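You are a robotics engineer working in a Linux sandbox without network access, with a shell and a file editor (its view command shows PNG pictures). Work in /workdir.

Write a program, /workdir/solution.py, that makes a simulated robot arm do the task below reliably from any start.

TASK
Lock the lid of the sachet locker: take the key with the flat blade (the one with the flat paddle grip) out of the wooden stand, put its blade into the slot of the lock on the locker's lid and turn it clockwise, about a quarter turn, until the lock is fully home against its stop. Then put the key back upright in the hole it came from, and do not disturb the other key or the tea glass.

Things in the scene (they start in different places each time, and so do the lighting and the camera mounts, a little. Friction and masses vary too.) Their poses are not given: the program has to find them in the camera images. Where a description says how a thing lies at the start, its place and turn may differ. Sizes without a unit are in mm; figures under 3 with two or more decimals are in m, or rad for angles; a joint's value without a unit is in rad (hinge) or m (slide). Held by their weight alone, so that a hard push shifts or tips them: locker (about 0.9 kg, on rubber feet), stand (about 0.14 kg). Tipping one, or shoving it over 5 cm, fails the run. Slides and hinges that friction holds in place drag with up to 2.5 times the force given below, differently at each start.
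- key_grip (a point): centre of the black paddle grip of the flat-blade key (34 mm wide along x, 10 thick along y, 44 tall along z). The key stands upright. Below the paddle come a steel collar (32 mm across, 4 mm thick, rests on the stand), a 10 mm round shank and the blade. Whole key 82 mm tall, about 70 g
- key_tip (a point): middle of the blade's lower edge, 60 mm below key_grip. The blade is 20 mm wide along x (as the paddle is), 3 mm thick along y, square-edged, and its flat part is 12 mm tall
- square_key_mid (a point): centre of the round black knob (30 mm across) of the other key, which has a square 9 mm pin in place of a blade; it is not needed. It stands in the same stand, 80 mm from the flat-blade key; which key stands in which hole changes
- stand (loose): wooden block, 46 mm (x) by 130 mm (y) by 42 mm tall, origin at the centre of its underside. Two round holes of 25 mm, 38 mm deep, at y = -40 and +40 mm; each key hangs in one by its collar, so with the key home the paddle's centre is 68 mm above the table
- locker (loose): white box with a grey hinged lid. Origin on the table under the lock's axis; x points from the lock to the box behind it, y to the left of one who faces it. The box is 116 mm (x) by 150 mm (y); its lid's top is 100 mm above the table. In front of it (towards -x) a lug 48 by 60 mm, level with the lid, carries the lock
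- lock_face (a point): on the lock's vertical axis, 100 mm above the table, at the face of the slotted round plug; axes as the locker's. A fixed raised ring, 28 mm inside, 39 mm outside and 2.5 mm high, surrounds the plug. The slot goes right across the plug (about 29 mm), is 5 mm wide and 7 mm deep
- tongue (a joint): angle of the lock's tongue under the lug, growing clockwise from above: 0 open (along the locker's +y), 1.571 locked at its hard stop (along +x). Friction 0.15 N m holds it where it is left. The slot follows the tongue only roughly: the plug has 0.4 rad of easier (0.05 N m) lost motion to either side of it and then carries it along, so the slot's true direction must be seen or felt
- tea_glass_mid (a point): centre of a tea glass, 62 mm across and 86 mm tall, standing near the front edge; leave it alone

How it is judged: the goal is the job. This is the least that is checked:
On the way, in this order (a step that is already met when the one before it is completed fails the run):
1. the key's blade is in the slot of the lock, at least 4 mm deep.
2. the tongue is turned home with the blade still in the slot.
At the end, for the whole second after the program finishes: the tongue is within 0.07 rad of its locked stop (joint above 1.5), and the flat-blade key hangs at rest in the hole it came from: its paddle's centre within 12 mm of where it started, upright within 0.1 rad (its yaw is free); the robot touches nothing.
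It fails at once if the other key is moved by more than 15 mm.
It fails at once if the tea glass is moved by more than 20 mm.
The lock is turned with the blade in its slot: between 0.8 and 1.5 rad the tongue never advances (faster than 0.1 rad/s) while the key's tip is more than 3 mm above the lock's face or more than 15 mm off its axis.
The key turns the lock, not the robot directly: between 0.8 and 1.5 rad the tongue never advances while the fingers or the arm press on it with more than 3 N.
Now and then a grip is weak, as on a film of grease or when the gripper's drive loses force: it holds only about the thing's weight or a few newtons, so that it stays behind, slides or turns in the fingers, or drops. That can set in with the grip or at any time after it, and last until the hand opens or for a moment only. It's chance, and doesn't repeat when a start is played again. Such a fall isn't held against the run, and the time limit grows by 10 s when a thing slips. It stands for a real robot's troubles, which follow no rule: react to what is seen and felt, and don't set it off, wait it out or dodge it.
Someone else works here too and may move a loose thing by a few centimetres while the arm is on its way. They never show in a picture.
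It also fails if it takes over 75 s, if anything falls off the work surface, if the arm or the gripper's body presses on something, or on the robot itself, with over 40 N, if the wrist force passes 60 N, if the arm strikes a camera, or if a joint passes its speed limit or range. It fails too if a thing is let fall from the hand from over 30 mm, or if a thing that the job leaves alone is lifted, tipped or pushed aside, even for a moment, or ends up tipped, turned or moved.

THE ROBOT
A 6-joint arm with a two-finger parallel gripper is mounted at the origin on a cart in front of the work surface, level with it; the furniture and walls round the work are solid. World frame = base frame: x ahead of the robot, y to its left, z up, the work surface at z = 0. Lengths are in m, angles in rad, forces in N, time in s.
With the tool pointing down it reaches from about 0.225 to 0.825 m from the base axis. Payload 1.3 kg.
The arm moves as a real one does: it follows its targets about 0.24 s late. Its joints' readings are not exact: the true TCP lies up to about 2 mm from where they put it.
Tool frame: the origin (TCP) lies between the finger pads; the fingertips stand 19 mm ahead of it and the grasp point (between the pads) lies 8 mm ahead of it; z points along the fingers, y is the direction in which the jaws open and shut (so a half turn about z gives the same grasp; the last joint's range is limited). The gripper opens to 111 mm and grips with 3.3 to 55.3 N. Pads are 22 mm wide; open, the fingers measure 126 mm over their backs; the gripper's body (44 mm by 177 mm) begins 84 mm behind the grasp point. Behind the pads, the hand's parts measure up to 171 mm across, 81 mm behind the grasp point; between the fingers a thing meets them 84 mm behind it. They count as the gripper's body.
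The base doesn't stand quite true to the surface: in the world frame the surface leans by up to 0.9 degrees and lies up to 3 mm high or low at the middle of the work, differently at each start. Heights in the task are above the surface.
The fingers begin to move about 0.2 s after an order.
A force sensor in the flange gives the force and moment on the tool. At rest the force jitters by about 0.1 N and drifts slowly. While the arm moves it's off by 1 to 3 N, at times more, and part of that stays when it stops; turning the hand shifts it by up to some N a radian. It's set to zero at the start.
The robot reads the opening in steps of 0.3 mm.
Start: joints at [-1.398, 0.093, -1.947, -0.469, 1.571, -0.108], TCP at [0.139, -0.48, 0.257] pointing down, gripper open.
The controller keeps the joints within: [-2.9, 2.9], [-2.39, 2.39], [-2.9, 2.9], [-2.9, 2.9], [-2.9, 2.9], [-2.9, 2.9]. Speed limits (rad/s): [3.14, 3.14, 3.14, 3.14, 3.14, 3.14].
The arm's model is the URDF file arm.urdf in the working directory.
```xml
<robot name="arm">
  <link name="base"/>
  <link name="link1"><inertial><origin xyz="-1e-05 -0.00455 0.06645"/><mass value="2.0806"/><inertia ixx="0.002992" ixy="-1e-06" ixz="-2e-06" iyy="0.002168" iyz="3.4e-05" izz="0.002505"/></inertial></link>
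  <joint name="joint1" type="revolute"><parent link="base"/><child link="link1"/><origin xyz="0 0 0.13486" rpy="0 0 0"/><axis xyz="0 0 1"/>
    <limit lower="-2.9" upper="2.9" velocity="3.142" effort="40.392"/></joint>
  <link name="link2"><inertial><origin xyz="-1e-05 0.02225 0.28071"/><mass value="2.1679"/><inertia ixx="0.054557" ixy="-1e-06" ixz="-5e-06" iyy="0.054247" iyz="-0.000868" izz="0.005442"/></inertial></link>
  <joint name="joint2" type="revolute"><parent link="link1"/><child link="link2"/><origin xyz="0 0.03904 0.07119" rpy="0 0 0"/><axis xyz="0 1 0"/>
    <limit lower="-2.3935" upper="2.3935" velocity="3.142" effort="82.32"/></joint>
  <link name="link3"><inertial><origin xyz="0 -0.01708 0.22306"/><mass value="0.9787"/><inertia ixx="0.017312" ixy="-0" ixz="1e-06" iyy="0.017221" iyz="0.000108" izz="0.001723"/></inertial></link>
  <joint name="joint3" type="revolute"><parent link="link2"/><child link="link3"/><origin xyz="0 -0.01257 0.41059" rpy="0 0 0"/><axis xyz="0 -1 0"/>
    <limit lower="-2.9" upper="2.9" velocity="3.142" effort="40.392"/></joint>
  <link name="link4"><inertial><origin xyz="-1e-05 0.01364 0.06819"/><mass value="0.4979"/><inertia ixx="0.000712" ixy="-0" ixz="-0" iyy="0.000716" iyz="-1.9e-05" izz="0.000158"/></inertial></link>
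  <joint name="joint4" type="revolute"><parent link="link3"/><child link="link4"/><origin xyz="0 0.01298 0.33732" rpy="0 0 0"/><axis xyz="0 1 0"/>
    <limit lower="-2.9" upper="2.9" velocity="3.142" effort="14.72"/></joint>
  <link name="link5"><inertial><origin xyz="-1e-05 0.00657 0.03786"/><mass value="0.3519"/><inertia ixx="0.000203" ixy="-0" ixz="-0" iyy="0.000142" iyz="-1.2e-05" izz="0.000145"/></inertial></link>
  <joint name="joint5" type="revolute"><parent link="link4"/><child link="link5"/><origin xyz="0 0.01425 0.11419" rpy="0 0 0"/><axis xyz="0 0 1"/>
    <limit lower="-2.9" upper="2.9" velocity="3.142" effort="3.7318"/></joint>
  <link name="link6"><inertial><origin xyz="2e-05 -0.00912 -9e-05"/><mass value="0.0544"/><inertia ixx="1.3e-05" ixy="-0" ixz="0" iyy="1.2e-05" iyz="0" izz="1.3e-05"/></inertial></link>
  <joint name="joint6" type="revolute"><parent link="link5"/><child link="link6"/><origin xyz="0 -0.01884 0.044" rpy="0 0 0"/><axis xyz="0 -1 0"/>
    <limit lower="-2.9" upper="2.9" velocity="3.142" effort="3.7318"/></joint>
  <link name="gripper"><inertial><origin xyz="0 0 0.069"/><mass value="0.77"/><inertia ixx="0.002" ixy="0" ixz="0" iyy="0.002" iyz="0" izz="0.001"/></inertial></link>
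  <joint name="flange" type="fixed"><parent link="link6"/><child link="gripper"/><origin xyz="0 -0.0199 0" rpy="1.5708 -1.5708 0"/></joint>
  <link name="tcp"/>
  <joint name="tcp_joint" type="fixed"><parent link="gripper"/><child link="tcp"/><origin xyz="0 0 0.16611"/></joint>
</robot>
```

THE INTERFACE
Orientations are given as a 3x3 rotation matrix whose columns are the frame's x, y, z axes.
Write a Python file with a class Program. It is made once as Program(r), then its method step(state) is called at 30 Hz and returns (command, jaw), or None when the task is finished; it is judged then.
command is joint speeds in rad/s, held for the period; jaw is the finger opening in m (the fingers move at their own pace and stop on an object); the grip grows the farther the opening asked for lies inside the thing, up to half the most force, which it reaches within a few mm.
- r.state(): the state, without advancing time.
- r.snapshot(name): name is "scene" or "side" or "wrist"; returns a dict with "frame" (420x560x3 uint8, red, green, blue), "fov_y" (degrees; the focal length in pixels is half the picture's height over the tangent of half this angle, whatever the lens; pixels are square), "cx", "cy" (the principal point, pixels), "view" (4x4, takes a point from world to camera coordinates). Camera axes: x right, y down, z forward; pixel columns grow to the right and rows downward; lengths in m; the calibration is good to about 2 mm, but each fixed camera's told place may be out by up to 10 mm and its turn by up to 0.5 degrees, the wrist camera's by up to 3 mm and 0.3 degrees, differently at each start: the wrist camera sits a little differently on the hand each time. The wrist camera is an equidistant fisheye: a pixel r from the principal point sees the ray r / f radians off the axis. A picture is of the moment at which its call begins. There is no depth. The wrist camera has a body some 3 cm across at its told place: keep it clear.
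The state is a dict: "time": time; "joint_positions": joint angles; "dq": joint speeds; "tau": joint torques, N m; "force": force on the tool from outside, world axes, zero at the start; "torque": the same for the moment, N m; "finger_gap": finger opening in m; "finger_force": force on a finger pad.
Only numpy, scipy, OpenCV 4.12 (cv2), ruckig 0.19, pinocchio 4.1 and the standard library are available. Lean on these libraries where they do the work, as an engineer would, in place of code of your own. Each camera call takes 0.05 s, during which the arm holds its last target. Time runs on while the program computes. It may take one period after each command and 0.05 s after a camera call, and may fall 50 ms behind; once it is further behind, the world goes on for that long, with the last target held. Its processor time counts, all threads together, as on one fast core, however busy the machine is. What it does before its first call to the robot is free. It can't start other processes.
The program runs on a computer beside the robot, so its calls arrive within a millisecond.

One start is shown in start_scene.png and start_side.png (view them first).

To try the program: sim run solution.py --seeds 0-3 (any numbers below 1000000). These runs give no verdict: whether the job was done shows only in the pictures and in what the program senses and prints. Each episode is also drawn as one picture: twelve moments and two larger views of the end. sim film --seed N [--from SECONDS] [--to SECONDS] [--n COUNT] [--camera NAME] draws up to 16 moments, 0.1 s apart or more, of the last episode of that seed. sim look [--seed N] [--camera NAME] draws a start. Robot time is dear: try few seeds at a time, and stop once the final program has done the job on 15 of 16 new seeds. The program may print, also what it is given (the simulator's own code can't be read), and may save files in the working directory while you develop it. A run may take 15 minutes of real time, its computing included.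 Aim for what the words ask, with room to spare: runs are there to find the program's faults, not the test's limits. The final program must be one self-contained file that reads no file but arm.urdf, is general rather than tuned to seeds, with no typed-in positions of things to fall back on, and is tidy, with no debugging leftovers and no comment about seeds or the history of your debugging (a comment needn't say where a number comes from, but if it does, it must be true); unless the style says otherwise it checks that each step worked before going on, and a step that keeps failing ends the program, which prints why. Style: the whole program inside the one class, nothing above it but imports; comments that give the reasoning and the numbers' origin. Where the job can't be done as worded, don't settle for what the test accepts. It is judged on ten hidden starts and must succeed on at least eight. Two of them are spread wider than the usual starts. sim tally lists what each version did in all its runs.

```bash
cd /workdir; ls -la; sim --help; nproc; cat arm.urdf | head -5
```

View /workdir/start_scene.png

View /workdir/start_side.png

```text
total 596
drwxr-xr-x  3 agent agent   4096 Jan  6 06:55 .
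drwxr-xr-x 23 root  root    4096 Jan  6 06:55 ..
-rw-r--r--  1 agent agent   3042 Jan  1  1970 arm.urdf
drwxr-xr-x  2 agent agent   4096 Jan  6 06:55 pics
-rw-r--r--  1 agent agent 339381 Jan  1  1970 start_scene.png
-rw-r--r--  1 agent agent 250430 Jan  1  1970 start_side.png
usage: sim [-h] {run,look,film,tally} ...

positional arguments:
  {run,look,film,tally}

options:
  -h, --help            show this help message and exit
4
<robot name="arm">
  <link name="base"/>
  <link name="link1"><inertial><origin xyz="-1e-05 -0.00455 0.06645"/><mass value="2.0806"/><inertia ixx="0.002992" ixy="-1e-06" ixz="-2e-06" iyy="0.002168" iyz="3.4e-05" izz="0.002505"/></inertial></link>
  <joint name="joint1" type="revolute"><parent link="base"/><child link="link1"/><origin xyz="0 0 0.13486" rpy="0 0 0"/><axis xyz="0 0 1"/>
    <limit lower="-2.9" upper="2.9" velocity="3.142" effort="40.392"/></joint>
```

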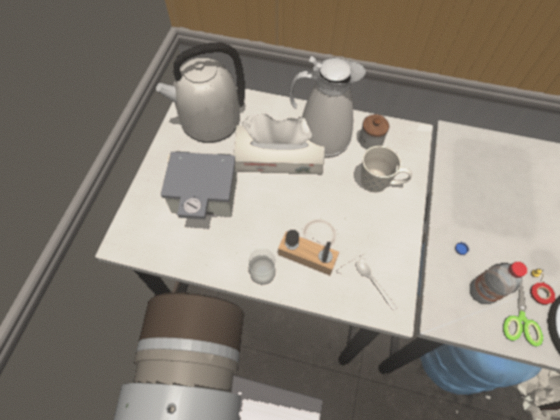

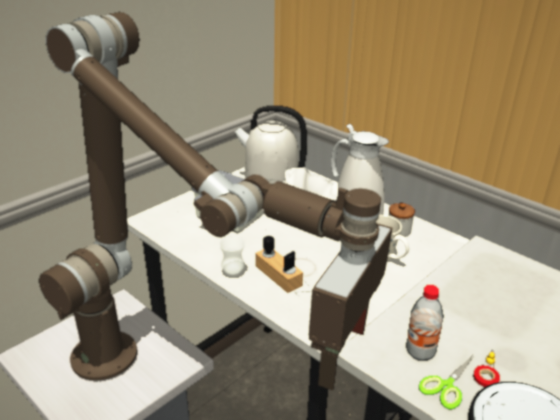

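```bash
cd /workdir; for c in run look film tally; do sim $c --help; done; ls pics; for s in 1 2 3 4 5 6 7 8; do sim look --seed $s --camera scene; done; sim look --seed 1 --camera wrist; python3 -c "import matplotlib; print('mpl')"; python3 --version
```

```text
usage: sim run [-h] [--seeds SEEDS] [--film] program

positional arguments:
  program

options:
  -h, --help     show this help message and exit
  --seeds SEEDS
  --film
usage: sim look [-h] [--seed SEED] [--camera CAMERA]

options:
  -h, --help       show this help message and exit
  --seed SEED
  --camera CAMERA
usage: sim film [-h] [--seed SEED] [--from START] [--to STOP] [--n N]
                [--camera CAMERA]

options:
  -h, --help       show this help message and exit
  --seed SEED
  --from START
  --to STOP
  --n N
  --camera CAMERA
usage: sim tally [-h] [program]

positional arguments:
  program

options:
  -h, --help  show this help message and exit
picture: /workdir/pics/look_1.png
picture: /workdir/pics/look_2.png
picture: /workdir/pics/look_3.png
picture: /workdir/pics/look_4.png
picture: /workdir/pics/look_5.png
picture: /workdir/pics/look_6.png
picture: /workdir/pics/look_7.png
picture: /workdir/pics/look_8.png
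picture: /workdir/pics/look_9.png
Python 3.13.15
Traceback (most recent call last):
  File "<string>", line 1, in <module>
    import matplotlib; print('mpl')
    ^^^^^^^^^^^^^^^^^
ModuleNotFoundError: No module named 'matplotlib'
```

```bash
cd /workdir; python3 -c "
import cv2,numpy as np
ims=[cv2.imread(f'pics/look_{i}.png') for i in range(1,10)]
print([i.shape for i in ims])
cv2.imwrite('m.png',np.vstack([np.hstack(ims[i*3:i*3+3]) for i in range(3)]))"
```

View /workdir/m.png

```text
[(420, 560, 3), (420, 560, 3), (420, 560, 3), (420, 560, 3), (420, 560, 3), (420, 560, 3), (420, 560, 3), (420, 560, 3), (420, 560, 3)]
```

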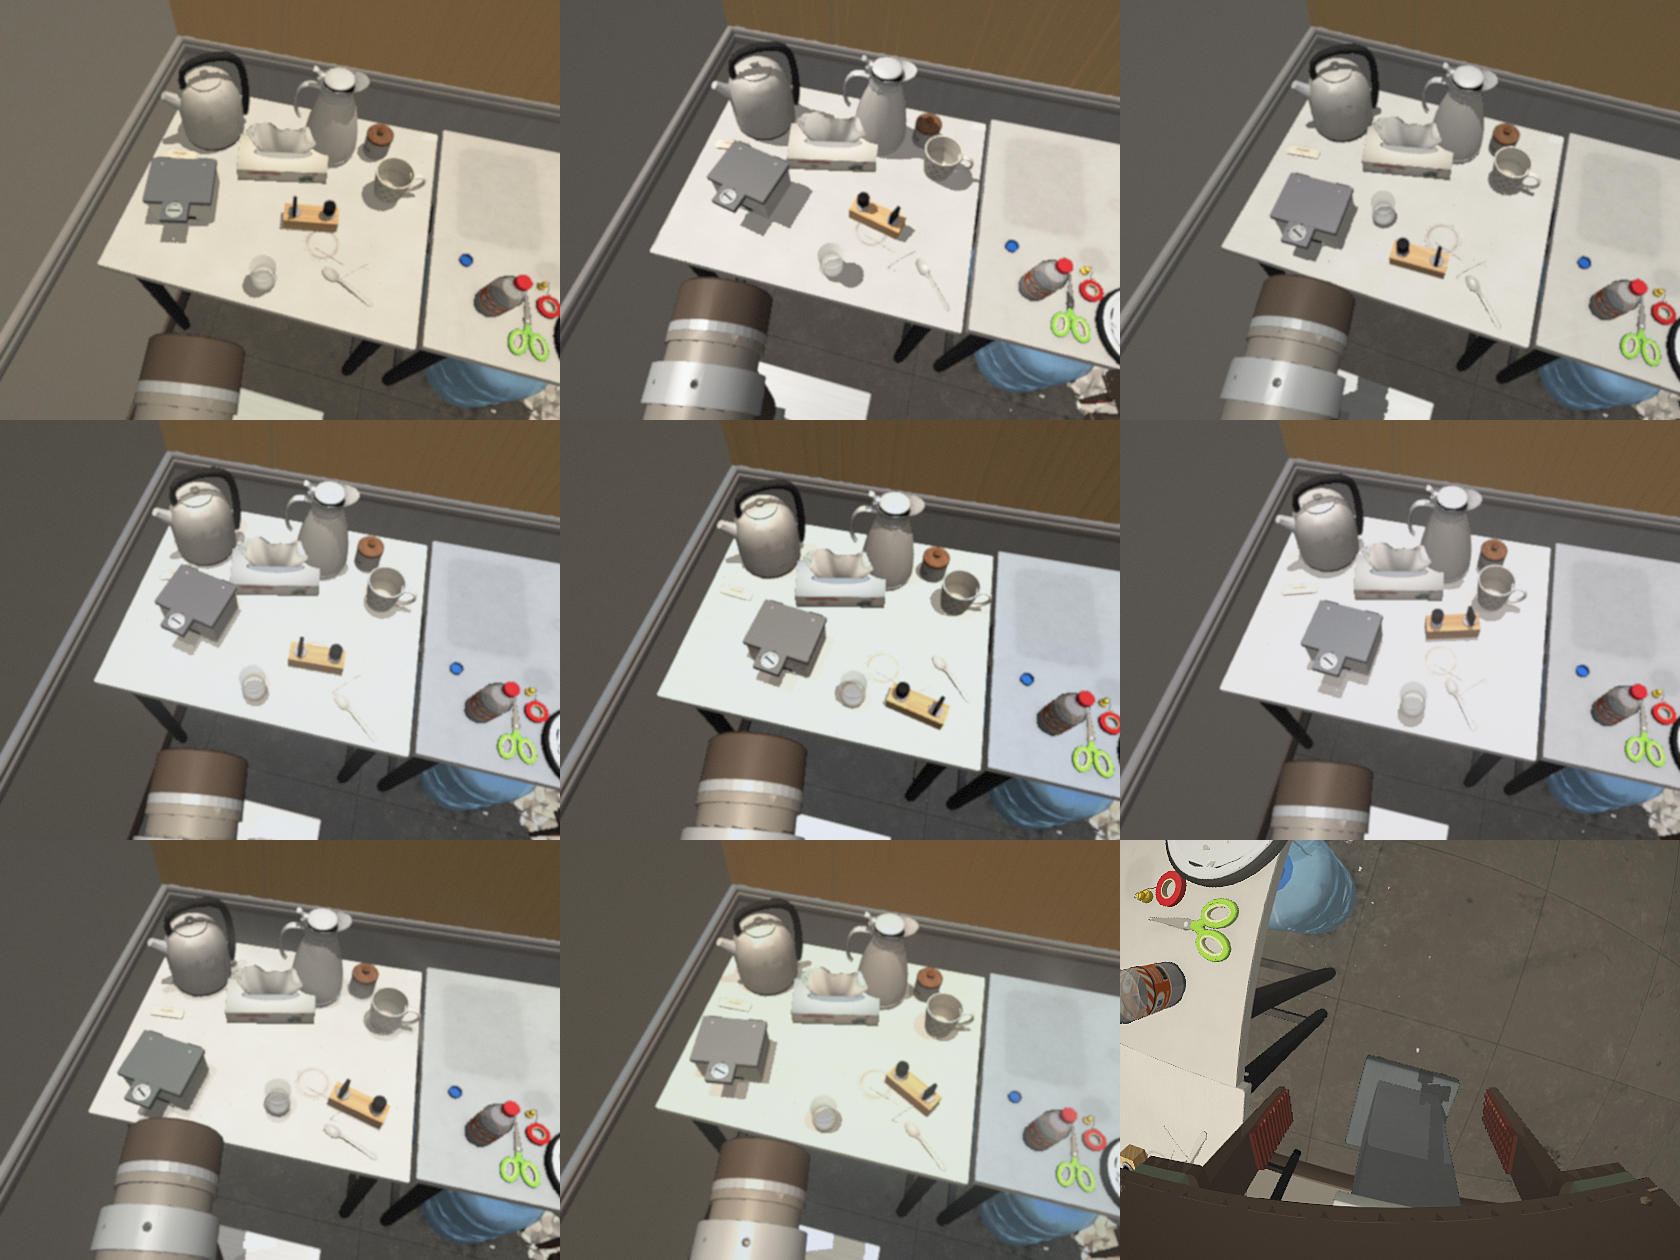

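```bash
cd /workdir; mkdir -p d; cat > p0.py <<'E'
import numpy as np, pickle, pinocchio as pin, os
np.set_printoptions(precision=4,suppress=True)
class Program:
    def __init__(s,r):
        s.r=r
        m=pin.buildModelFromUrdf('arm.urdf');d=m.createData()
        st=r.state();print(st, os.getcwd(), [a for a in dir(r) if a[0]!='_'])
        pin.framesForwardKinematics(m,d,np.array(st['joint_positions']))
        T=d.oMf[m.getFrameId('tcp')].homogeneous;print(T)
        for n in ['scene','side','wrist']:
            p=r.snapshot(n);print(n,{k:v for k,v in p.items() if k not in('frame','view')});print(np.linalg.inv(p['view']))
        print(np.linalg.inv(T)@np.linalg.inv(p['view']))
    def step(s,st): return None
E
sim run p0.py --seeds 1
```

```text
seed 1: ran (1.45 s)
  peaks (forces smoothed over 0.04 s; joint_speed as a share of its limit): {'wrist_N': 0.54, 'joint_speed': 0.01}
  printed:
    {'time': 0.0, 'joint_positions': array([-1.4019,  0.1044, -1.9482, -0.4589,  1.5651, -0.1076]), 'dq': array([ 0.0025, -0.0126,  0.0256, -0.0331,  0.0171,  0.0015]), 'tau': array([  0.1769, -10.6109,  11.5158,  -1.8761,   0.0429,   0.0399]), 'force': array([0., 0., 0.]), 'torque': array([0.0081, 0.0054, 0.0031]), 'finger_force': 0.0, 'finger_gap': 0.111192} /workdir ['IKError', 'snapshot', 'state']
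    [[ 0.2729 -0.962  -0.0095  0.135 ]
     [-0.9618 -0.2731  0.0216 -0.4793]
     [-0.0234  0.0032 -0.9997  0.2497]
     [ 0.      0.      0.      1.    ]]
    scene {'fov_y': 53.886092143679505, 'cx': 279.9443292321207, 'cy': 203.93349578863922}
    [[ 0.2626 -0.8418  0.4716  0.0939]
     [-0.9649 -0.2251  0.1355 -0.0946]
     [-0.0079 -0.4907 -0.8713  0.9017]
     [ 0.      0.      0.      1.    ]]
    side {'fov_y': 40.480816438969825, 'cx': 278.8510247892352, 'cy': 214.83340938957627}
    [[ 0.666  -0.4377  0.604  -0.3422]
     [-0.7458 -0.3728  0.5522 -0.7839]
     [-0.0165 -0.8182 -0.5747  0.8778]
     [ 0.      0.      0.      1.    ]]
    wrist {'fov_y': 65.70646984690485, 'cx': 282.195885190934, 'cy': 208.0075474819424}
    [[-0.962  -0.2587 -0.0879  0.1513]
     [-0.2732  0.9151  0.2967 -0.5634]
     [ 0.0037  0.3094 -0.9509  0.3949]
     [ 0.      0.      0.      1.    ]]
    [[ 0.0001 -0.9579 -0.2871  0.0819]
     [ 1.     -0.      0.0005  0.0077]
     [-0.0005 -0.2871  0.9579 -0.1471]
     [ 0.      0.      0.      1.    ]]
1 run
```

```bash
cd /workdir; cat > p1.py <<'E'
import numpy as np, pickle, pinocchio as pin, cv2, time
from ruckig import Ruckig, InputParameter, Trajectory
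np.set_printoptions(precision=4,suppress=True)
class Program:
    def __init__(s,r):
        s.r=r; s.m=pin.buildModelFromUrdf('arm.urdf');s.d=s.m.createData();s.f=s.m.getFrameId('tcp')
        s.g=s.run(); s.log=[]; s.pics=[]; s.jaw=0.11; s.q=None
    def fk(s,q):
        pin.framesForwardKinematics(s.m,s.d,q);return s.d.oMf[s.f].homogeneous.copy()
    def ik(s,p,yaw):
        c,n=np.cos(yaw),np.sin(yaw);R=np.array([[c,n,0],[n,-c,0],[0,0,-1.]]);q=s.q.copy()
        for i in range(100):
            T=s.fk(q);e=np.r_[p-T[:3,3],pin.log3(R@T[:3,:3].T)]
            J=pin.computeFrameJacobian(s.m,s.d,q,s.f,pin.LOCAL_WORLD_ALIGNED)
            dq=np.linalg.solve(J,e);q+=dq*min(1,0.2/max(abs(dq).max(),1e-9))
            if abs(e).max()<1e-7:break
        return q
    def go(s,p,yaw):
        q=s.ik(np.array(p),yaw);q0=s.q.copy();n=int(max(15,abs(q-q0).max()*45))
        for i in range(1,n+1):
            u=i/n;u=u**3*(10-15*u+6*u*u);yield q0+(q-q0)*u
        for i in range(20): yield q
    def snap(s,n,tag):
        st=s.r.state();p=s.r.snapshot(n);p.update(name=n,tag=tag,T=s.fk(st['joint_positions']),st=st);s.pics.append(p);return p
    def ortho(s,p,z):
        X,Y=np.meshgrid(np.arange(.2,.7,.002),np.arange(-.35,.45,.002),indexing='ij')
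        P=np.stack([X,Y,X*0+z],-1)@p['view'][:3,:3].T+p['view'][:3,3];f=210/np.tan(np.radians(p['fov_y']/2))
        return cv2.remap(p['frame'],(p['cx']+f*P[...,0]/P[...,2]).astype('f4'),(p['cy']+f*P[...,1]/P[...,2]).astype('f4'),1),X,Y
    def run(s):
        p=s.snap('scene','s0')
        o,X,Y=s.ortho(p,.042);h=cv2.cvtColor(o,cv2.COLOR_RGB2HSV)
        m=((h[...,0]>10)&(h[...,0]<25)&(h[...,1]>90)&(h[...,2]>140)).astype('f4');m=cv2.blur(m,(45,45));i=np.unravel_index(m.argmax(),m.shape);S=np.array([X[i],Y[i]])
        o,X,Y=s.ortho(p,.1);g=o.mean(2).astype('f4');r=np.hypot(*np.mgrid[-12:13,-12:13])*2
        t=(r<19).astype('f4');t[r<13]=.8
        c=cv2.matchTemplate(cv2.copyMakeBorder(g,12,12,12,12,1),t,cv2.TM_CCOEFF_NORMED,mask=(r<24.5).astype('f4'));c[~np.isfinite(c)]=0;c[cv2.blur(g,(5,5))<90]=0;c[cv2.blur(g,(25,25))>170]=0;c[(Y<0)|(X>.55)|(X<.27)]=0;i=np.unravel_index(c.argmax(),c.shape);L=np.array([X[i],Y[i]]);print(S,L,c.max())
        s.jaw=.045
        yield from s.go([.25,-.35,.3],-.6)
        yield from s.go([*S,.2],0);s.snap('wrist','stand');s.snap('scene','s1');s.snap('side','s1')
        yield from s.go([*S,.13],0);s.snap('wrist','stand')
        yield from s.go([*S,.2],0)
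        yield from s.go([*L,.22],0);s.snap('wrist','lock')
        yield from s.go([*L,.15],0);s.snap('wrist','lock')
        yield from s.go([*L,.15],1.57);s.snap('wrist','lock');s.snap('side','s2')
        s.jaw=0
        yield from s.go([*L,.18],1.57);s.snap('wrist','lock')
        pickle.dump((s.pics,s.log),open('d/p1_%d.pkl'%(abs(S[0]*1e3)*1000+abs(L[1]*1e3)),'wb'))
    def step(s,st):
        if s.q is None:s.q=st['joint_positions'].copy()
        s.log.append((st,s.q.copy()))
        q=next(s.g,None)
        if q is None:return None
        v=(q-s.q)*30;s.q=q;return v,s.jaw
E
sim run p1.py --seeds 1-2; ls d pics
```

```text
seed 1: ran (14.2 s)
  peaks (forces smoothed over 0.04 s; joint_speed as a share of its limit): {'wrist_N': 3.51, 'joint_speed': 0.4}
  printed:
    [ 0.536 -0.018] [0.454 0.254] 0.8001932
seed 2: ran (14.2 s)
  peaks (forces smoothed over 0.04 s; joint_speed as a share of its limit): {'wrist_N': 4.13, 'joint_speed': 0.4}; upsets: ['locker was moved 19 mm at 7.7 s']
  printed:
    [ 0.506 -0.06 ] [0.45  0.256] 0.74363035
seed 1 drawn, picture: /workdir/pics/film_3_1.png
seed 2 drawn, picture: /workdir/pics/film_3_2.png
2 run
d:
p1_506256.pkl
p1_536254.pkl

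pics:
film_3_1.png
film_3_2.png
look_1.png
look_2.png
look_3.png
look_4.png
look_5.png
look_6.png
look_7.png
look_8.png
look_9.png
```

```bash
cd /workdir; python3 -c "
import cv2,numpy as np,pickle,glob
np.set_printoptions(precision=4,suppress=True,linewidth=200)
for k,f in enumerate(sorted(glob.glob('d/p1_*'))):
  P,L=pickle.load(open(f,'rb'))
  ims=[p['frame'][...,::-1] for p in P[1:]]
  cv2.imwrite(f'm{k}.png',np.vstack([np.hstack(ims[i*3:i*3+3]) for i in range(3)]))
  for p in P:
    if p['name']=='wrist': print(p['T'][:3,3],(np.linalg.inv(p['T'])@np.linalg.inv(p['view']))[:3].ravel(),p['fov_y'],p['cx'],p['cy'])
for st,q in L[::6]: print(round(st['time'],2),st['joint_positions']-q,st['force'],st['torque'],st['finger_gap'],st['finger_force'])
"
```

View /workdir/m0.png

View /workdir/m1.png

```text
[ 0.51   -0.0642  0.2103] [ 0.0002 -0.9582 -0.2862  0.0819  1.     -0.      0.0006  0.0077 -0.0005 -0.2862  0.9582 -0.1475] 65.70646984690485 282.195885190934 208.0075474819424
[ 0.5113 -0.064   0.1401] [ 0.0002 -0.9582 -0.2862  0.0819  1.     -0.      0.0005  0.0077 -0.0005 -0.2862  0.9582 -0.1475] 65.70646984690485 282.195885190934 208.0075474819424
[0.4555 0.2548 0.2302] [ 0.0001 -0.9582 -0.2862  0.0819  1.     -0.      0.0006  0.0077 -0.0005 -0.2862  0.9582 -0.1475] 65.70646984690485 282.195885190934 208.0075474819424
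[0.4566 0.2558 0.1607] [ 0.0001 -0.9582 -0.2862  0.0819  1.     -0.      0.0006  0.0077 -0.0005 -0.2862  0.9582 -0.1475] 65.70646984690485 282.195885190934 208.0075474819424
[0.4563 0.2557 0.1599] [ 0.0001 -0.9582 -0.2862  0.0819  1.     -0.      0.0005  0.0077 -0.0005 -0.2862  0.9582 -0.1475] 65.70646984690485 282.195885190934 208.0075474819424
[0.4556 0.2558 0.1898] [ 0.0002 -0.9582 -0.2862  0.0819  1.     -0.      0.0006  0.0077 -0.0005 -0.2862  0.9582 -0.1475] 65.70646984690485 282.195885190934 208.0075474819424
[ 0.5385 -0.0152  0.2082] [ 0.0001 -0.9582 -0.2862  0.0819  1.     -0.      0.0005  0.0077 -0.0005 -0.2862  0.9582 -0.1475] 65.70646984690485 282.195885190934 208.0075474819424
[ 0.54   -0.0152  0.1388] [ 0.0002 -0.9582 -0.2862  0.0819  1.     -0.      0.0006  0.0077 -0.0005 -0.2862  0.9582 -0.1475] 65.70646984690485 282.195885190934 208.0075474819424
[0.4551 0.2576 0.2284] [ 0.0001 -0.9582 -0.2862  0.0819  1.     -0.      0.0006  0.0077 -0.0005 -0.2862  0.9582 -0.1475] 65.70646984690485 282.195885190934 208.0075474819424
[0.4554 0.2582 0.1586] [ 0.0001 -0.9582 -0.2862  0.0819  1.     -0.      0.0005  0.0077 -0.0005 -0.2862  0.9582 -0.1475] 65.70646984690485 282.195885190934 208.0075474819424
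[0.4552 0.2585 0.1581] [ 0.0002 -0.9582 -0.2862  0.0819  1.      0.      0.0005  0.0077 -0.0005 -0.2862  0.9582 -0.1475] 65.70646984690485 282.195885190934 208.0075474819424
[0.4548 0.2584 0.1878] [ 0.0002 -0.9582 -0.2862  0.0819  1.      0.      0.0005  0.0077 -0.0005 -0.2862  0.9582 -0.1475] 65.70646984690485 282.195885190934 208.0075474819424
0.0 [0. 0. 0. 0. 0. 0.] [0. 0. 0.] [0.0081 0.0054 0.0031] 0.111192 0.0
0.25 [-0.0866  0.0614  0.0199 -0.035  -0.0022  0.0952] [-0.608  -0.0688 -2.3678] [-0.0226  0.1    -0.005 ] 0.111192 0.0
0.45 [-0.1962  0.1349  0.0542 -0.0841 -0.0018  0.2251] [-1.1674 -0.2003 -0.1707] [-0.0503  0.0307  0.0087] 0.086106 0.0
0.65 [-0.0689  0.0514  0.029  -0.0394  0.0248  0.0861] [ 7.1582  5.5776 -1.2104] [ 0.4363 -0.6215  0.0535] 0.054579 0.0
0.85 [-0.0089  0.0071  0.0131 -0.0153  0.0129  0.0163] [0.7622 2.1116 0.1521] [0.055  0.0001 0.0249] 0.045087 0.0
1.05 [ 0.0022 -0.006   0.0048 -0.0107  0.0073  0.0021] [1.0514 1.8226 0.5887] [0.0374 0.004  0.0458] 0.045087 0.0
1.25 [ 0.0033 -0.0101  0.0021 -0.0101  0.0019 -0.0002] [1.5101 2.1183 0.405 ] [0.0366 0.007  0.0505] 0.045087 0.0
1.45 [-0.0182 -0.0197 -0.0003 -0.0031  0.0015 -0.0083] [1.5942 2.3561 0.0205] [0.0311 0.0128 0.0505] 0.045087 0.0
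1.65 [-0.1087 -0.0607 -0.0091  0.026   0.0047 -0.0391] [0.452  3.8412 0.5116] [0.0438 0.0084 0.038 ] 0.045087 0.0
1.85 [-0.2127 -0.1025 -0.0249  0.0603  0.0037 -0.0771] [1.2542 2.712  3.392 ] [-0.0116  0.0705  0.049 ] 0.045087 0.0
2.05 [-0.272  -0.126  -0.0298  0.079   0.0039 -0.0988] [0.7525 2.5583 0.8726] [-0.0324  0.0241  0.0568] 0.045087 0.0
2.25 [-0.251  -0.1174 -0.028   0.0729  0.0047 -0.0918] [ 4.4793  3.8864 -1.0329] [ 0.0149 -0.0358  0.0576] 0.045087 0.0
2.45 [-0.1547 -0.081  -0.0211  0.0446  0.0156 -0.0595] [1.4867 1.8143 0.6724] [ 0.0201 -0.0283  0.0769] 0.045087 0.0
2.65 [-0.0471 -0.0399 -0.0135  0.0121  0.0213 -0.0226] [2.2038 7.1279 1.1575] [ 0.3015 -0.0354  0.0644] 0.045087 0.0
2.85 [-0.0045 -0.0205 -0.0062 -0.0043  0.0123 -0.0056] [1.4596 4.178  0.4179] [ 0.0304 -0.0004  0.0717] 0.045087 0.0
3.05 [ 0.0023 -0.014  -0.0012 -0.0087  0.0083 -0.0013] [1.0183 4.027  0.1695] [0.0402 0.0073 0.0803] 0.045087 0.0
3.25 [ 0.0032 -0.0121  0.0004 -0.0099  0.0068 -0.0003] [1.2827 4.4984 0.0645] [0.0267 0.0147 0.0774] 0.045087 0.0
3.6 [ 0.004  -0.0267  0.012   0.0155  0.0059 -0.    ] [ 0.951   4.4111 -0.1618] [0.0425 0.0237 0.0769] 0.045087 0.0
3.8 [ 0.0043 -0.0886  0.0655  0.1176  0.0054 -0.    ] [2.0726 4.2163 1.6781] [0.0268 0.0028 0.0782] 0.045087 0.0
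4.0 [ 0.0042 -0.0527  0.0396  0.0633  0.0049 -0.    ] [ 0.7492  4.7394 -0.9682] [0.0312 0.0205 0.0722] 0.045087 0.0
4.2 [ 0.0043 -0.021   0.0147  0.0078  0.0048 -0.    ] [1.0061 3.9002 0.2012] [0.0356 0.0178 0.0654] 0.045087 0.0
4.4 [ 0.0042 -0.0137  0.0051 -0.0067  0.0048 -0.    ] [0.8848 4.4291 0.6382] [0.032  0.0204 0.0807] 0.045087 0.0
4.6 [ 0.0043 -0.0122  0.0022 -0.0097  0.0048 -0.    ] [1.4298 4.1938 0.325 ] [0.0346 0.0157 0.0751] 0.045087 0.0
4.85 [ 0.0043  0.0146 -0.0175 -0.0557  0.0055 -0.    ] [1.3858 4.4224 0.4812] [0.0361 0.0128 0.0766] 0.045087 0.0
5.05 [ 0.0042  0.0764 -0.0653 -0.1457  0.0048 -0.    ] [-0.1618  4.0522 -0.8855] [0.0325 0.009  0.0838] 0.045087 0.0
5.25 [ 0.0042  0.0302 -0.031  -0.0731  0.0048 -0.    ] [ 1.0567  4.9905 -0.905 ] [0.0312 0.0034 0.069 ] 0.045087 0.0
5.45 [ 0.0042  0.0018 -0.0102 -0.0261  0.0051 -0.    ] [ 1.2794  4.1883 -0.0999] [0.0165 0.0246 0.0633] 0.045087 0.0
5.65 [ 0.0042 -0.0078 -0.0024 -0.0138  0.0054 -0.    ] [ 1.125   4.3738 -0.4369] [0.0456 0.023  0.065 ] 0.045087 0.0
5.85 [ 0.0042 -0.0106 -0.0001 -0.011   0.0056 -0.    ] [1.0177 4.2855 0.0111] [0.0266 0.0121 0.0699] 0.045087 0.0
6.05 [-0.0504 -0.0049  0.002  -0.0154  0.0018 -0.0522] [1.2689 4.1234 0.2616] [0.0343 0.0202 0.0762] 0.045087 0.0
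6.25 [-0.2052  0.0131  0.0075 -0.0292 -0.002  -0.199 ] [1.5188 4.1484 1.2566] [-0.0802 -0.0066  0.0715] 0.045087 0.0
6.45 [-0.2389  0.0171  0.013  -0.0328 -0.0006 -0.2328] [ 2.8779  3.7    -1.2601] [ 0.0295 -0.027   0.076 ] 0.045087 0.0
6.65 [-0.0964  0.0006  0.0139 -0.0208  0.0135 -0.1033] [0.6774 3.5874 0.4255] [0.0068 0.0288 0.0875] 0.045087 0.0
6.85 [-0.0162 -0.0093  0.0113 -0.0132  0.0102 -0.0218] [ 1.1731  4.876  -0.1432] [ 0.0212 -0.0009  0.0694] 0.045087 0.0
7.05 [ 0.0004 -0.011   0.0048 -0.0108  0.0082 -0.0034] [ 1.6597  4.1249 -0.1682] [0.0371 0.0153 0.0773] 0.045087 0.0
7.25 [ 0.0028 -0.0114  0.0023 -0.0104  0.0066 -0.0001] [0.9847 4.0436 0.2404] [0.0213 0.0077 0.0729] 0.045087 0.0
7.5 [ 0.0036 -0.0261  0.0137  0.0167  0.006   0.0002] [1.0804 4.2201 0.7764] [0.0337 0.0085 0.0731] 0.045087 0.0
7.7 [ 0.0042 -0.0929  0.0648  0.1247  0.0057  0.0002] [0.9309 3.502  1.9466] [0.0138 0.0096 0.0748] 0.045087 0.0
7.9 [ 0.0041 -0.0596  0.0351  0.0685  0.0059  0.0002] [0.6956 4.3561 0.2156] [0.0256 0.0125 0.0745] 0.045087 0.0
8.1 [ 0.0041 -0.0275  0.0094  0.0104  0.0058  0.0002] [0.6691 4.3737 0.6783] [0.009  0.0146 0.0844] 0.045087 0.0
8.3 [ 0.0042 -0.0162  0.003  -0.0057  0.0059  0.0002] [0.7161 4.516  0.8146] [0.0295 0.0115 0.0802] 0.045087 0.0
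8.5 [ 0.0041 -0.0127  0.0016 -0.0093  0.0056  0.0002] [1.3392 4.3185 0.4736] [0.0125 0.0152 0.0718] 0.045087 0.0
8.75 [ 0.0041 -0.0117  0.0012 -0.0102  0.0056  0.0054] [1.1323 4.3017 0.5595] [0.0347 0.0125 0.0714] 0.045087 0.0
8.95 [ 0.0042 -0.0116  0.0011 -0.0103  0.0056  0.0393] [0.8695 4.4108 0.2457] [0.0289 0.0112 0.0712] 0.045087 0.0
9.15 [ 0.0042 -0.0116  0.001  -0.0103  0.0056  0.1007] [1.2608 4.4043 0.9565] [0.023  0.0035 0.0792] 0.045087 0.0
9.35 [ 0.0041 -0.0116  0.001  -0.0103  0.0056  0.1724] [0.5792 4.2808 0.5425] [0.0179 0.0153 0.088 ] 0.045087 0.0
9.55 [ 0.0042 -0.0115  0.001  -0.0103  0.0056  0.2352] [0.9989 5.9206 0.7847] [0.0287 0.017  0.0915] 0.045087 0.0
9.75 [ 0.0041 -0.0115  0.001  -0.0103  0.0056  0.2738] [-0.0274  5.86    1.2702] [0.0331 0.0164 0.0933] 0.045087 0.0
9.95 [ 0.0042 -0.0115  0.001  -0.0103  0.0056  0.2796] [-0.6815  6.1578 -0.1632] [0.0276 0.0274 0.0959] 0.045087 0.0
10.15 [ 0.0041 -0.0115  0.001  -0.0103  0.0056  0.2568] [-1.2421  6.2343  1.5931] [0.0322 0.0179 0.0953] 0.045087 0.0
10.35 [ 0.0042 -0.0116  0.001  -0.0103  0.0056  0.2058] [-1.7792  5.9838  0.808 ] [0.0428 0.0317 0.0911] 0.045087 0.0
10.55 [ 0.0042 -0.0116  0.001  -0.0103  0.0056  0.1368] [-2.8298  5.7463 -0.2015] [0.0371 0.0407 0.1016] 0.045087 0.0
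10.75 [ 0.0041 -0.0116  0.001  -0.0103  0.0056  0.0662] [-3.1097  6.5908 -0.0176] [0.0371 0.0375 0.0968] 0.045087 0.0
10.95 [ 0.0042 -0.0116  0.001  -0.0103  0.0056  0.0184] [-3.2118  6.682   0.589 ] [0.0442 0.0373 0.0844] 0.045087 0.0
11.15 [ 0.0044 -0.0115  0.001  -0.0103  0.0051  0.0033] [-3.2218  6.2886 -0.1037] [0.0335 0.0333 0.0827] 0.045087 0.0
11.35 [ 0.0049 -0.0116  0.001  -0.0103  0.0055  0.0003] [-3.2667  6.1964  0.0786] [0.0336 0.0495 0.0786] 0.045087 0.0
11.55 [ 0.0048 -0.0116  0.001  -0.0103  0.0055 -0.0001] [-3.2274  6.1806  0.363 ] [0.0339 0.0352 0.0783] 0.045087 0.0
11.85 [ 0.0049  0.0002 -0.0073 -0.0305  0.0055 -0.0001] [-3.3674  6.0024  0.316 ] [0.0366 0.0437 0.0878] 0.045087 0.0
12.05 [ 0.0049  0.0319 -0.0329 -0.0702  0.0053 -0.0001] [-3.231   5.9835 -1.2165] [0.0295 0.0695 0.0882] 0.025086 0.0
12.25 [ 0.0048  0.0065 -0.0121 -0.0378  0.0055 -0.0001] [-3.5121  6.695   0.4142] [0.0376 0.0325 0.082 ] 0.001356 0.0
12.45 [ 0.0049 -0.0074 -0.0025 -0.0168  0.0055 -0.0001] [-3.4413  6.2774  0.5016] [0.0402 0.0392 0.0846] 0.000339 0.0
12.65 [ 0.0048 -0.0106 -0.0001 -0.0116  0.0055 -0.0001] [-3.497   6.6209  0.5103] [0.0324 0.0279 0.0915] 0.000339 0.0
12.85 [ 0.0048 -0.0113  0.0007 -0.0106  0.0058 -0.0001] [-3.4357  6.6465  0.2789] [0.0275 0.0455 0.0901] 0.000339 0.0
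```

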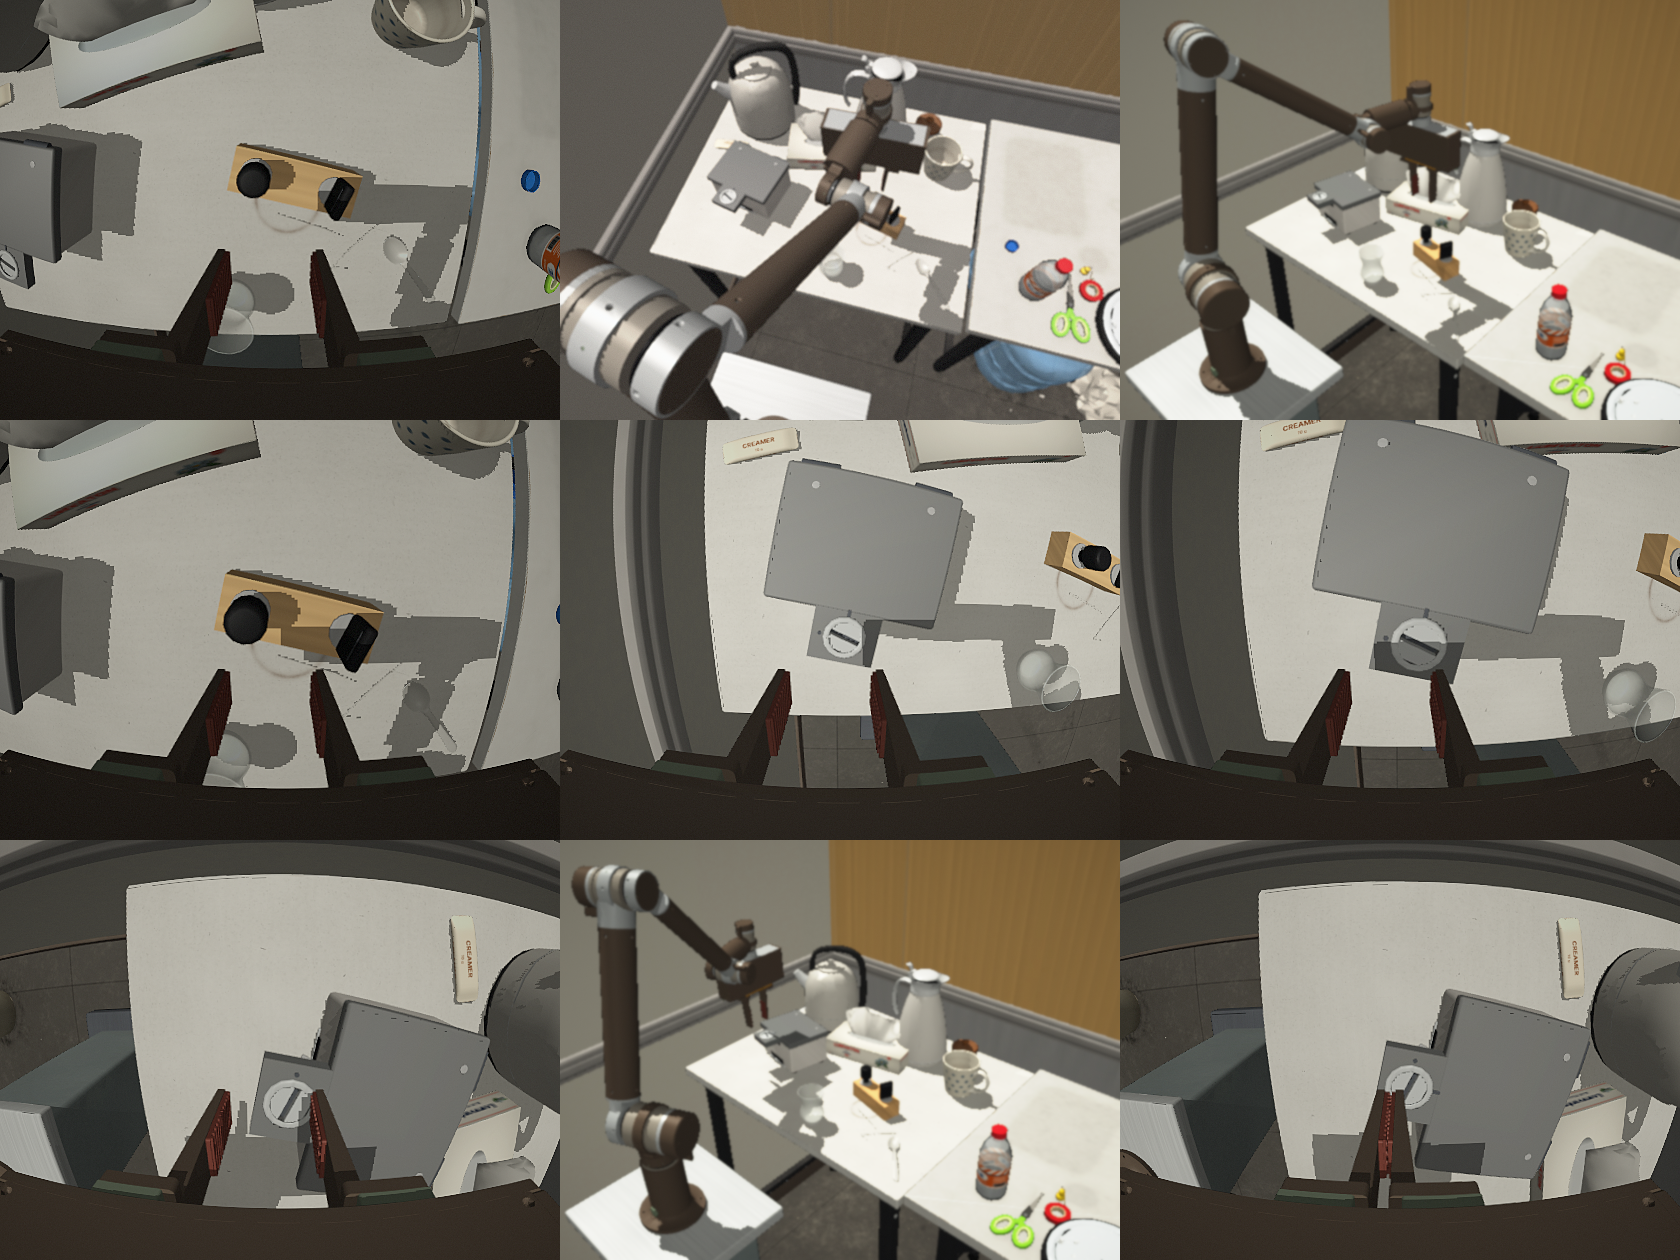

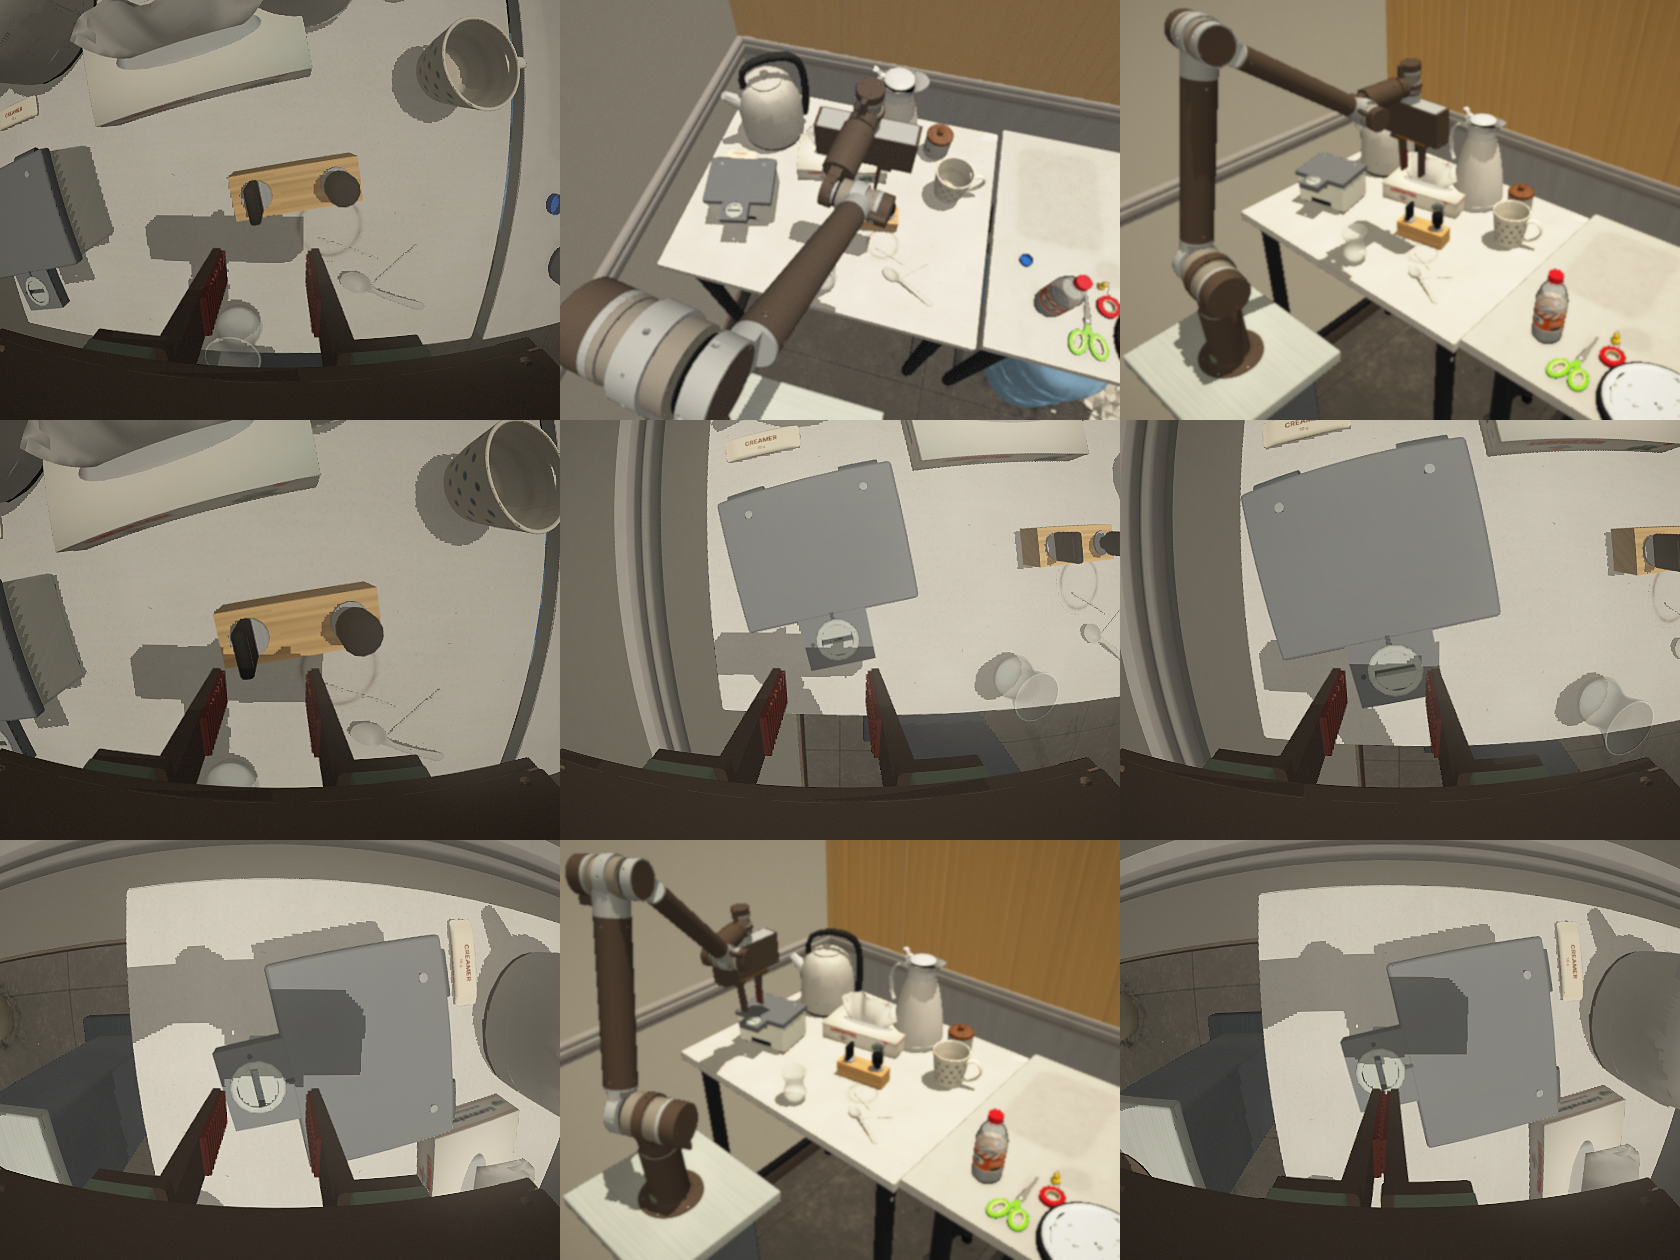

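```bash
cd /workdir; python3 -c "
import cv2,numpy as np,pickle,glob
rows=[]
for k,f in enumerate(sorted(glob.glob('d/p1_*'))):
  P,L=pickle.load(open(f,'rb'))
  c=lambda i,x,y:cv2.resize(P[i]['frame'][y:y+140,x:x+170,::-1],None,fx=3.5,fy=3.5,interpolation=cv2.INTER_CUBIC)
  rows.append(np.hstack([c(4,210,140),c(6,200,160),c(9,190,200)]))
  g=lambda a:((a/255.)**.55*255).astype('u1')
  rows.append(np.hstack([g(c(1,185,235)),c(5,200,160),c(7,190,200)]))
cv2.imwrite('m.png',np.vstack(rows))
"
```

View /workdir/m.png

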